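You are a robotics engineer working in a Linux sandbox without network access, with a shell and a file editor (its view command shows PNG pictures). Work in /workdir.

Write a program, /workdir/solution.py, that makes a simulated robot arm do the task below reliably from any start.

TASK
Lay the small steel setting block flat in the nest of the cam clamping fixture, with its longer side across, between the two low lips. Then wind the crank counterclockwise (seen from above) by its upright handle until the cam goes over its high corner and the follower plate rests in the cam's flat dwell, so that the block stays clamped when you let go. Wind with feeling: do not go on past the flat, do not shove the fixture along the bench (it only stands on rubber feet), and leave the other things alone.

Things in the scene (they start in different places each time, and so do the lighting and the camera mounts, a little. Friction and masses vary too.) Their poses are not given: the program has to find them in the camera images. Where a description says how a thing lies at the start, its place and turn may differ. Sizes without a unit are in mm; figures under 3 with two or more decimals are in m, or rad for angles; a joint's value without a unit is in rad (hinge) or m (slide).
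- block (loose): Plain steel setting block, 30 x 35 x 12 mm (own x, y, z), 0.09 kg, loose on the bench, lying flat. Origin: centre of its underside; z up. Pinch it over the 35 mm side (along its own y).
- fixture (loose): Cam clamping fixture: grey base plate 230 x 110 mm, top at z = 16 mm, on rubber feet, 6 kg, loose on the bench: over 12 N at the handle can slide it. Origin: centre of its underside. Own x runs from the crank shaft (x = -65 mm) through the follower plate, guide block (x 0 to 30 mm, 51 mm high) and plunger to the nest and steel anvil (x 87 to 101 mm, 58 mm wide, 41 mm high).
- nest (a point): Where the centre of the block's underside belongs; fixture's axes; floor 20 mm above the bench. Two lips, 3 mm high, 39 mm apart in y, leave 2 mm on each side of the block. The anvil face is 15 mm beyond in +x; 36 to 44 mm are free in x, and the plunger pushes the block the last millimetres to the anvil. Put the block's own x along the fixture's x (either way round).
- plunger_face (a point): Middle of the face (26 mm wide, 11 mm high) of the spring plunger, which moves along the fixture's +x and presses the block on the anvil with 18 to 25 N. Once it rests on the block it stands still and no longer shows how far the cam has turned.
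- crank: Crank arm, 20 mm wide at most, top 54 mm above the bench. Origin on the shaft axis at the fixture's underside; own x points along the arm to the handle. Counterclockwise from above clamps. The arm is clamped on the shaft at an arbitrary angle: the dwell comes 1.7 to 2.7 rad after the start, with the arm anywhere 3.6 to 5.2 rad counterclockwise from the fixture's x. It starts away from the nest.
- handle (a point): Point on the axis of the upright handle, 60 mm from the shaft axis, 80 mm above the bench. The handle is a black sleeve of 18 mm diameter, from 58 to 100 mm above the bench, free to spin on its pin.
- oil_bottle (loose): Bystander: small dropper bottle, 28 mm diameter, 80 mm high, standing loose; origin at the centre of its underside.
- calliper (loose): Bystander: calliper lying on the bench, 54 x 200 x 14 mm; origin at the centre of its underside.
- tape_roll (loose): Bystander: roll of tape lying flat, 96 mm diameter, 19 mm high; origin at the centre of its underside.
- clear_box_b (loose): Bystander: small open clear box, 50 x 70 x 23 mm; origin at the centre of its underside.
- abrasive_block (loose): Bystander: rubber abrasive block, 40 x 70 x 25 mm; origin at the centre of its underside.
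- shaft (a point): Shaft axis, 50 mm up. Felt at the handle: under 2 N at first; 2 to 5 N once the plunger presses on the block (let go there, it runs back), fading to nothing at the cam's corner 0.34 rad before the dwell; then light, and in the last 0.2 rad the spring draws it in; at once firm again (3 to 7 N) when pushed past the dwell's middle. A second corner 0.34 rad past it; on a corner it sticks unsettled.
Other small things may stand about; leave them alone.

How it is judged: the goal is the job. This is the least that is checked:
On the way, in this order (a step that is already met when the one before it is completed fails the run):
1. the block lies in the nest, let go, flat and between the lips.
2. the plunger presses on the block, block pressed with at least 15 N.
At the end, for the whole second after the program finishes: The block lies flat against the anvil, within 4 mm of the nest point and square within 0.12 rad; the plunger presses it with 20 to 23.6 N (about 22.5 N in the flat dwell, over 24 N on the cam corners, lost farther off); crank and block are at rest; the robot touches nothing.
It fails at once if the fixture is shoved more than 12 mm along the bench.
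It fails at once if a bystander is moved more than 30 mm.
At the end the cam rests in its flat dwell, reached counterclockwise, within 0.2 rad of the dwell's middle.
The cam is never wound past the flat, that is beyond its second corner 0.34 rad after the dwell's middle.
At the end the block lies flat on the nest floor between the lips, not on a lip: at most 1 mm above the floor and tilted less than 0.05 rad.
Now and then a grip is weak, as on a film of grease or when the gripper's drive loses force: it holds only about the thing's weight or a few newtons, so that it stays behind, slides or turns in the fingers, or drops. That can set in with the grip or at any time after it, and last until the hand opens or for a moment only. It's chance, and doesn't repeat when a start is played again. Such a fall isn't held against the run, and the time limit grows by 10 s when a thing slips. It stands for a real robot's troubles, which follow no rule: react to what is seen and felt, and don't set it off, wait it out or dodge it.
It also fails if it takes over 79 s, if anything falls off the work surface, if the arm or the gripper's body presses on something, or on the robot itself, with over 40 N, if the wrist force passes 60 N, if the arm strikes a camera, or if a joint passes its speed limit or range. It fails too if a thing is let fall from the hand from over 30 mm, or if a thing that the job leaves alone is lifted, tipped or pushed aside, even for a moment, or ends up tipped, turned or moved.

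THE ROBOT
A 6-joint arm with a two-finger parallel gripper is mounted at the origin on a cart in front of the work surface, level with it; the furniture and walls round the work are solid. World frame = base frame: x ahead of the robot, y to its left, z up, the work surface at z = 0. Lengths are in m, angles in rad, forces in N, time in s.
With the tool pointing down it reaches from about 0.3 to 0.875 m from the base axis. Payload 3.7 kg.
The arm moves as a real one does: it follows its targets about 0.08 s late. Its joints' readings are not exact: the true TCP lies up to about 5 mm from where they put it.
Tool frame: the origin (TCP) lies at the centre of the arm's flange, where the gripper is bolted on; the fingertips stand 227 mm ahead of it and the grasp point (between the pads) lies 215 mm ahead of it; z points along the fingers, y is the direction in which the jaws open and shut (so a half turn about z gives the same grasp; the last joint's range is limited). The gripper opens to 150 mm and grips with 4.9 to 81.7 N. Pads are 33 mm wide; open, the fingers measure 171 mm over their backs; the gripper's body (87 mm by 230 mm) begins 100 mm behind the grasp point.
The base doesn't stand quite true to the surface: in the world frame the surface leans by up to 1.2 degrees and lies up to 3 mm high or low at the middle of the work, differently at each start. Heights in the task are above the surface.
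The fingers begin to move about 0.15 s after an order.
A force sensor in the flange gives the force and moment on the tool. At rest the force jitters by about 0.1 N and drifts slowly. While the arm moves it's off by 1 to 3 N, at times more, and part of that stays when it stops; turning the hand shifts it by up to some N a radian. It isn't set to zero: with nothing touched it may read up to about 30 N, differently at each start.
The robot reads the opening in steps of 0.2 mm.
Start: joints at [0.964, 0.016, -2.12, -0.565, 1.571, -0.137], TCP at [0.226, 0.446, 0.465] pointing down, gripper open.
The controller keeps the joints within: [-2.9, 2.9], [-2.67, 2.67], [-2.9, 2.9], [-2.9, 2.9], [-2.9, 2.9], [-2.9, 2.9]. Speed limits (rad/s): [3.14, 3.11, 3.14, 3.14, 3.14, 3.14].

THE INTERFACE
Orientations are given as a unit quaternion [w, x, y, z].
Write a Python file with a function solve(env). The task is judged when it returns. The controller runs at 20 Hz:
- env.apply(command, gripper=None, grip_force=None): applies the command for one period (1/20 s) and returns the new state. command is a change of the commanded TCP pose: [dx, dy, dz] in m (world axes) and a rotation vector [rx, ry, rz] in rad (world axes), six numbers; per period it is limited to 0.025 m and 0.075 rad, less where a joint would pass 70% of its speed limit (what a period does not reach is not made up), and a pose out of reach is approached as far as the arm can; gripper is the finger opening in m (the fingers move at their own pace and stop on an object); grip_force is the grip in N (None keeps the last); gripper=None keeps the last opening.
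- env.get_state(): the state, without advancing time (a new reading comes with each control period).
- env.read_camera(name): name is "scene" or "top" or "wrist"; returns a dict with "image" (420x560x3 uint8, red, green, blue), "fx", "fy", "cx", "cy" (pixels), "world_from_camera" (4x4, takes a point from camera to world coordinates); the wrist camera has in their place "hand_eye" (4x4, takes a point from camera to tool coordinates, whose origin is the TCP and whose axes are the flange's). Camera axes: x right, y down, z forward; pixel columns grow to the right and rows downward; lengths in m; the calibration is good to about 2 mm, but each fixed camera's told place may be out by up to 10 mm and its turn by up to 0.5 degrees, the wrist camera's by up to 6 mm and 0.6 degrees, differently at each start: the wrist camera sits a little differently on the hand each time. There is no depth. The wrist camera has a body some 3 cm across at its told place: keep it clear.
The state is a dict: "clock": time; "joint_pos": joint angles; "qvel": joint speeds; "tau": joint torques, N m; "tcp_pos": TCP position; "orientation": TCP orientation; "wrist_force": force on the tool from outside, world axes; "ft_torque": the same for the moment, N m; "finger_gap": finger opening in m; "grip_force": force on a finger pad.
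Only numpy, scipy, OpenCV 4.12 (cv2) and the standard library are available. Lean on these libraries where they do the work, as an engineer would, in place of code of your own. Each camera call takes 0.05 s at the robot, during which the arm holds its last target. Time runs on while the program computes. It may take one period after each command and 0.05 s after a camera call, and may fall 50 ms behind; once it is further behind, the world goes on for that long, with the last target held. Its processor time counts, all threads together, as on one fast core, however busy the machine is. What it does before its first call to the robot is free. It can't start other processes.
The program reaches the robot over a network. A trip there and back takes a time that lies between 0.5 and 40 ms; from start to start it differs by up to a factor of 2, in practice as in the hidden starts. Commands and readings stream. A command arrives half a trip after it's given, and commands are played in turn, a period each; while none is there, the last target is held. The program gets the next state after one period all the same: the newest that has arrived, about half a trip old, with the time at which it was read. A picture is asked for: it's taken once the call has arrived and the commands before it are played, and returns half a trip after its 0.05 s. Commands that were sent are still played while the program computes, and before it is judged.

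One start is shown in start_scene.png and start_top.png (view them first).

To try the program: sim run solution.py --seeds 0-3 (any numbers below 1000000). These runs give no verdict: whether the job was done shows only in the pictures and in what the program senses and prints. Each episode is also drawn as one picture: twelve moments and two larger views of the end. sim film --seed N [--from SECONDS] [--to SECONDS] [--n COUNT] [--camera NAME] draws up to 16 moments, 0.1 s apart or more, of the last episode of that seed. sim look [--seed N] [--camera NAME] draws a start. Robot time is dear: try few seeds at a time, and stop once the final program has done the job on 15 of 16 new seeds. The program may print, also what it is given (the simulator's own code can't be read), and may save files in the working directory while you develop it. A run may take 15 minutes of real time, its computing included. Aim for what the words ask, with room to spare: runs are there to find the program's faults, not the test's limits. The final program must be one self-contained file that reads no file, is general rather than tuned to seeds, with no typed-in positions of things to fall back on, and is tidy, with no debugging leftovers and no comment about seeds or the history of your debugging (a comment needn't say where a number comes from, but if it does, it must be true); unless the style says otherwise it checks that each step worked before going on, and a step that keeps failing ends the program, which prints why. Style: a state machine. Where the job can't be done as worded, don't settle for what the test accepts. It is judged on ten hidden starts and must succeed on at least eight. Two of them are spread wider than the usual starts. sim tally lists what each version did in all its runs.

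View /workdir/start_scene.png

View /workdir/start_top.png

```bash
cd /workdir; ls -la; sim --help; sim run --help; sim look --help; sim film --help; nproc; python3 -V
```

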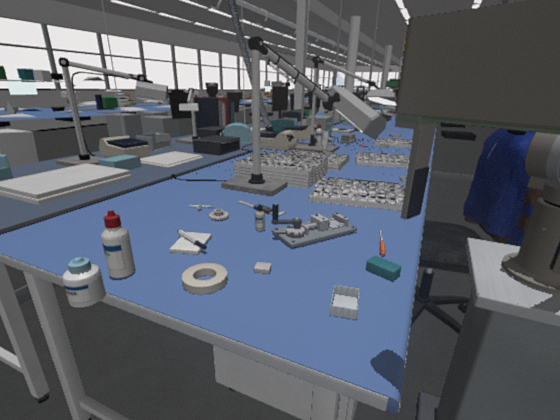

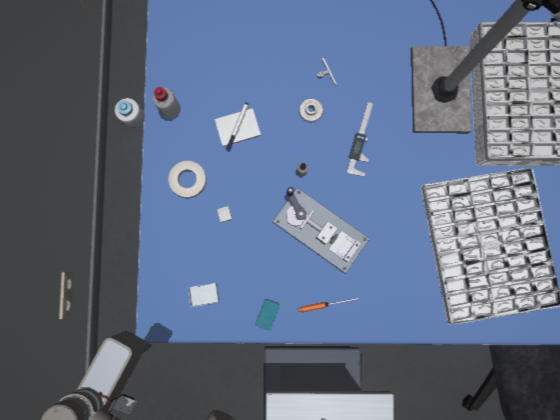

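```text
total 620
drwxr-xr-x  3 agent agent   4096 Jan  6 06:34 .
drwxr-xr-x 23 root  root    4096 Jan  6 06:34 ..
drwxr-xr-x  2 agent agent   4096 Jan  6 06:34 pics
-rw-r--r--  1 agent agent 367965 Jan  1  1970 start_scene.png
-rw-r--r--  1 agent agent 250874 Jan  1  1970 start_top.png
usage: sim [-h] {run,look,film,tally} ...

positional arguments:
  {run,look,film,tally}

options:
  -h, --help            show this help message and exit
usage: sim run [-h] [--seeds SEEDS] [--film] program

positional arguments:
  program

options:
  -h, --help     show this help message and exit
  --seeds SEEDS
  --film
usage: sim look [-h] [--seed SEED] [--camera CAMERA]

options:
  -h, --help       show this help message and exit
  --seed SEED
  --camera CAMERA
usage: sim film [-h] [--seed SEED] [--from START] [--to STOP] [--n N]
                [--camera CAMERA]

options:
  -h, --help       show this help message and exit
  --seed SEED
  --from START
  --to STOP
  --n N
  --camera CAMERA
4
Python 3.13.15
```

```bash
cd /workdir; for s in 0 1 2 3 4 5 6 7; do sim look --seed $s --camera top; done; sim look --seed 0 --camera wrist; sim look --seed 0; ls pics; sim tally
```

```text
picture: /workdir/pics/look_1.png
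picture: /workdir/pics/look_2.png
picture: /workdir/pics/look_3.png
picture: /workdir/pics/look_4.png
picture: /workdir/pics/look_5.png
picture: /workdir/pics/look_6.png
picture: /workdir/pics/look_7.png
picture: /workdir/pics/look_8.png
picture: /workdir/pics/look_9.png
picture: /workdir/pics/look_10.png
look_1.png
look_10.png
look_2.png
look_3.png
look_4.png
look_5.png
look_6.png
look_7.png
look_8.png
look_9.png
no runs yet
```

```bash
cd /workdir; python3 -c "
import cv2,numpy as np
ims=[cv2.imread(f'pics/look_{i}.png') for i in range(1,11)]
print([i.shape for i in ims])
ims=[cv2.resize(i,(560,420)) for i in ims]
cv2.imwrite('m.png',np.vstack([np.hstack(ims[i*3:i*3+3]) for i in range(3)]))
"
```

View /workdir/m.png

```text
[(420, 560, 3), (420, 560, 3), (420, 560, 3), (420, 560, 3), (420, 560, 3), (420, 560, 3), (420, 560, 3), (420, 560, 3), (420, 560, 3), (420, 560, 3)]
```

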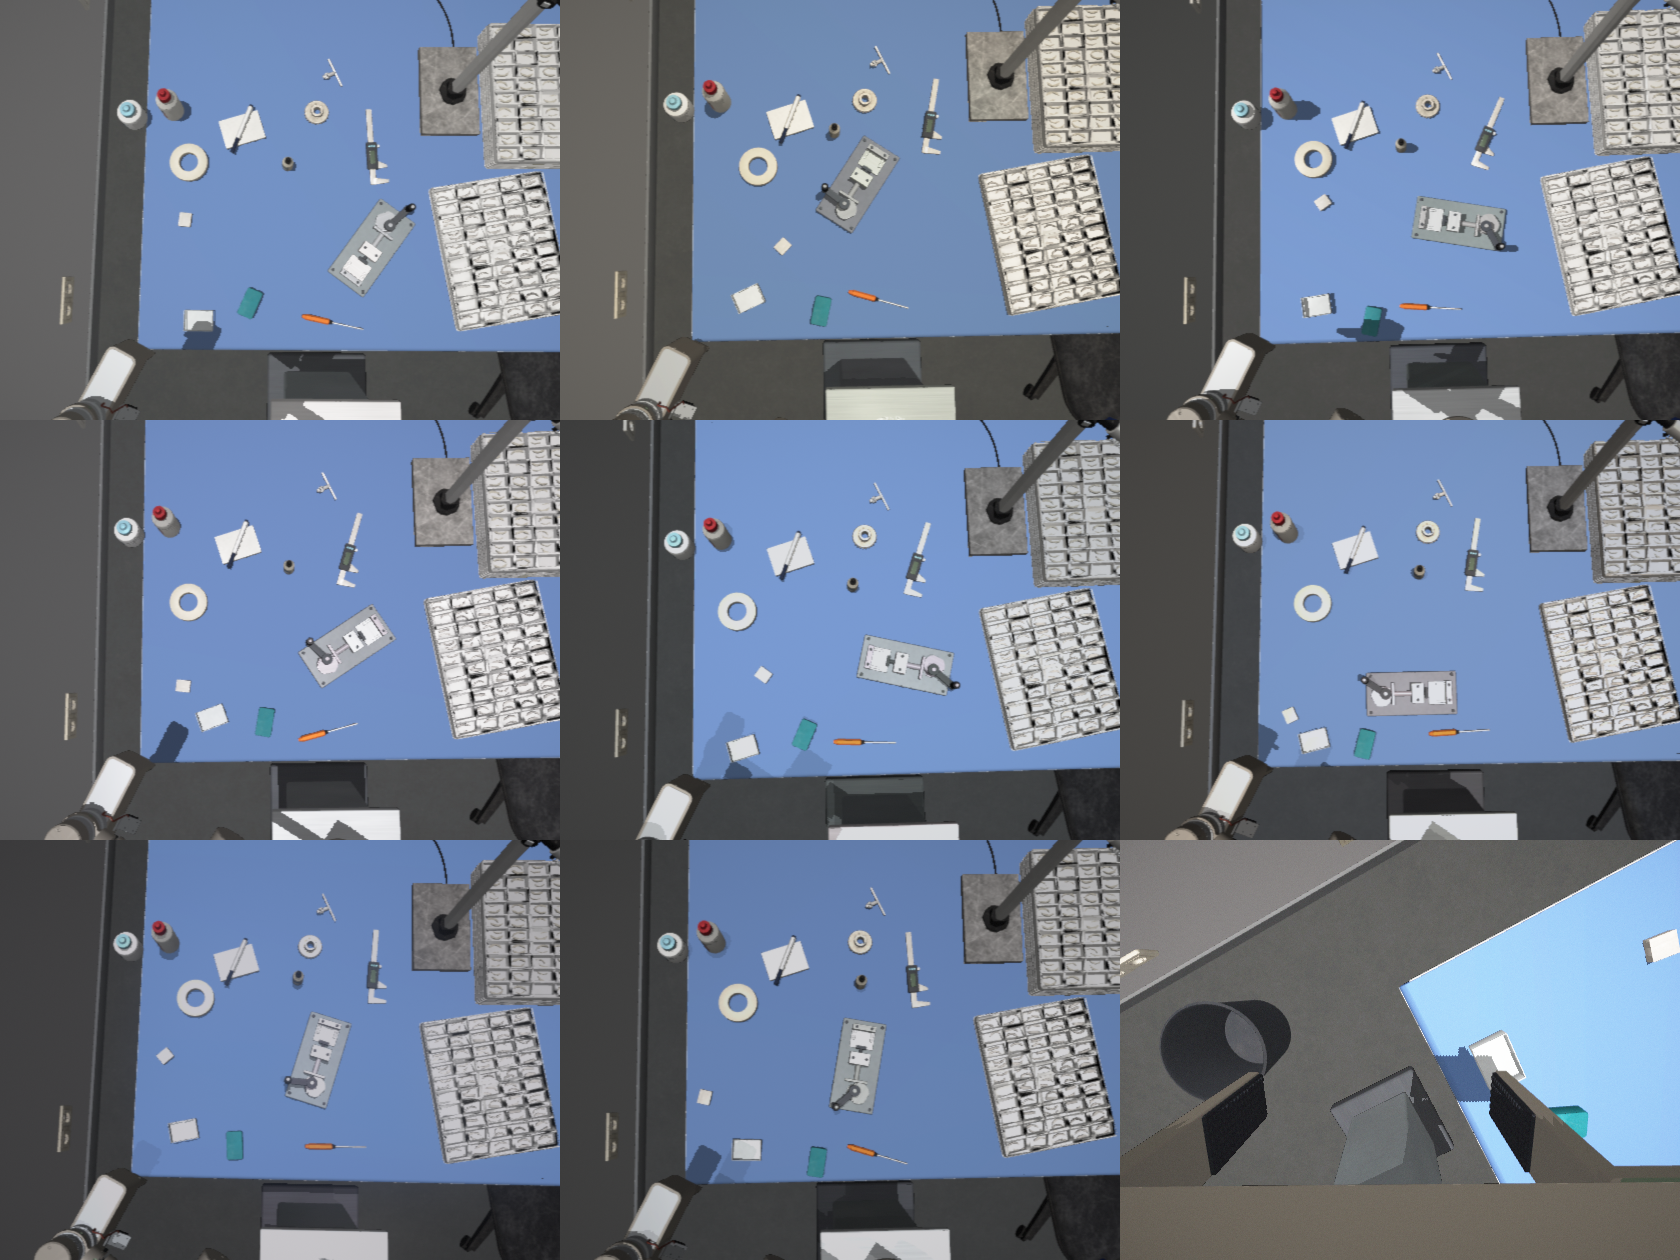

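```bash
cd /workdir; mkdir -p dev data; cat > dev/p0.py <<'E'
import numpy as np, pickle, time
np.set_printoptions(precision=4,suppress=True)
def solve(env):
    s=env.get_state(); print(s)
    d={}
    for n in ['top','scene','wrist']:
        c=env.read_camera(n); d[n]=c
        print(n,{k:v for k,v in c.items() if k!='image'})
    d['s']=s
    pickle.dump(d,open('/workdir/data/p0.pkl','wb'))
    print([a for a in dir(env) if not a.startswith('_')])
E
sim run dev/p0.py --seeds 0; ls data pics
```

```text
seed 0: ran (1.47 s)
  peaks (forces smoothed over 0.04 s; joint_speed as a share of its limit): {'wrist_N': 0.02, 'joint_speed': 0.0}
  printed:
    {'clock': 0.0, 'joint_pos': array([ 0.9642,  0.0162, -2.1205, -0.5643,  1.5708, -0.1368]), 'qvel': array([ 0.0008, -0.0029, -0.002 , -0.0007, -0.0021, -0.0001]), 'tau': array([ -0.0523, -21.1631,  16.7221,  -4.7859,  -0.0229,   0.0111]), 'tcp_pos': array([0.2262, 0.4457, 0.4648]), 'orientation': array([ 0.0003,  0.8523,  0.5231, -0.0007]), 'wrist_force': array([ 2.5016,  4.1634, -6.9325]), 'ft_torque': array([ 0.0958, -0.1339, -0.0444]), 'grip_force': 0.0, 'finger_gap': 0.149919}
    top {'fx': 541.9952375479949, 'fy': 541.9952375479949, 'cx': 277.9937179334334, 'cy': 203.5061093098948, 'world_from_camera': array([[-0.0002, -0.992 ,  0.126 ,  0.4667],
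           [-1.    ,  0.0014,  0.0093,  0.1312],
           [-0.0094, -0.126 , -0.992 ,  1.3848],
           [ 0.    ,  0.    ,  0.    ,  1.    ]])}
    scene {'fx': 322.85261919639305, 'fy': 322.85261919639305, 'cx': 281.8264516587557, 'cy': 220.85851105068045, 'world_from_camera': array([[-0.9207, -0.1298,  0.368 ,  0.2877],
           [-0.3893,  0.3689, -0.844 ,  0.8185],
           [-0.0261, -0.9204, -0.3902,  0.4026],
           [ 0.    ,  0.    ,  0.    ,  1.    ]])}
    wrist {'fx': 325.0830744166154, 'fy': 325.0830744166154, 'cx': 280.47502386341466, 'cy': 208.61020086029424, 'hand_eye': array([[ 0.0006, -0.9698, -0.244 ,  0.0787],
           [ 1.    ,  0.0006,  0.0001,  0.0161],
           [ 0.0001, -0.244 ,  0.9698,  0.0193],
           [ 0.    ,  0.    ,  0.    ,  1.    ]])}
    ['MotionError', 'apply', 'get_state', 'read_camera']
1 run
data:
p0.pkl

pics:
look_1.png
look_10.png
look_2.png
look_3.png
look_4.png
look_5.png
look_6.png
look_7.png
look_8.png
look_9.png
```

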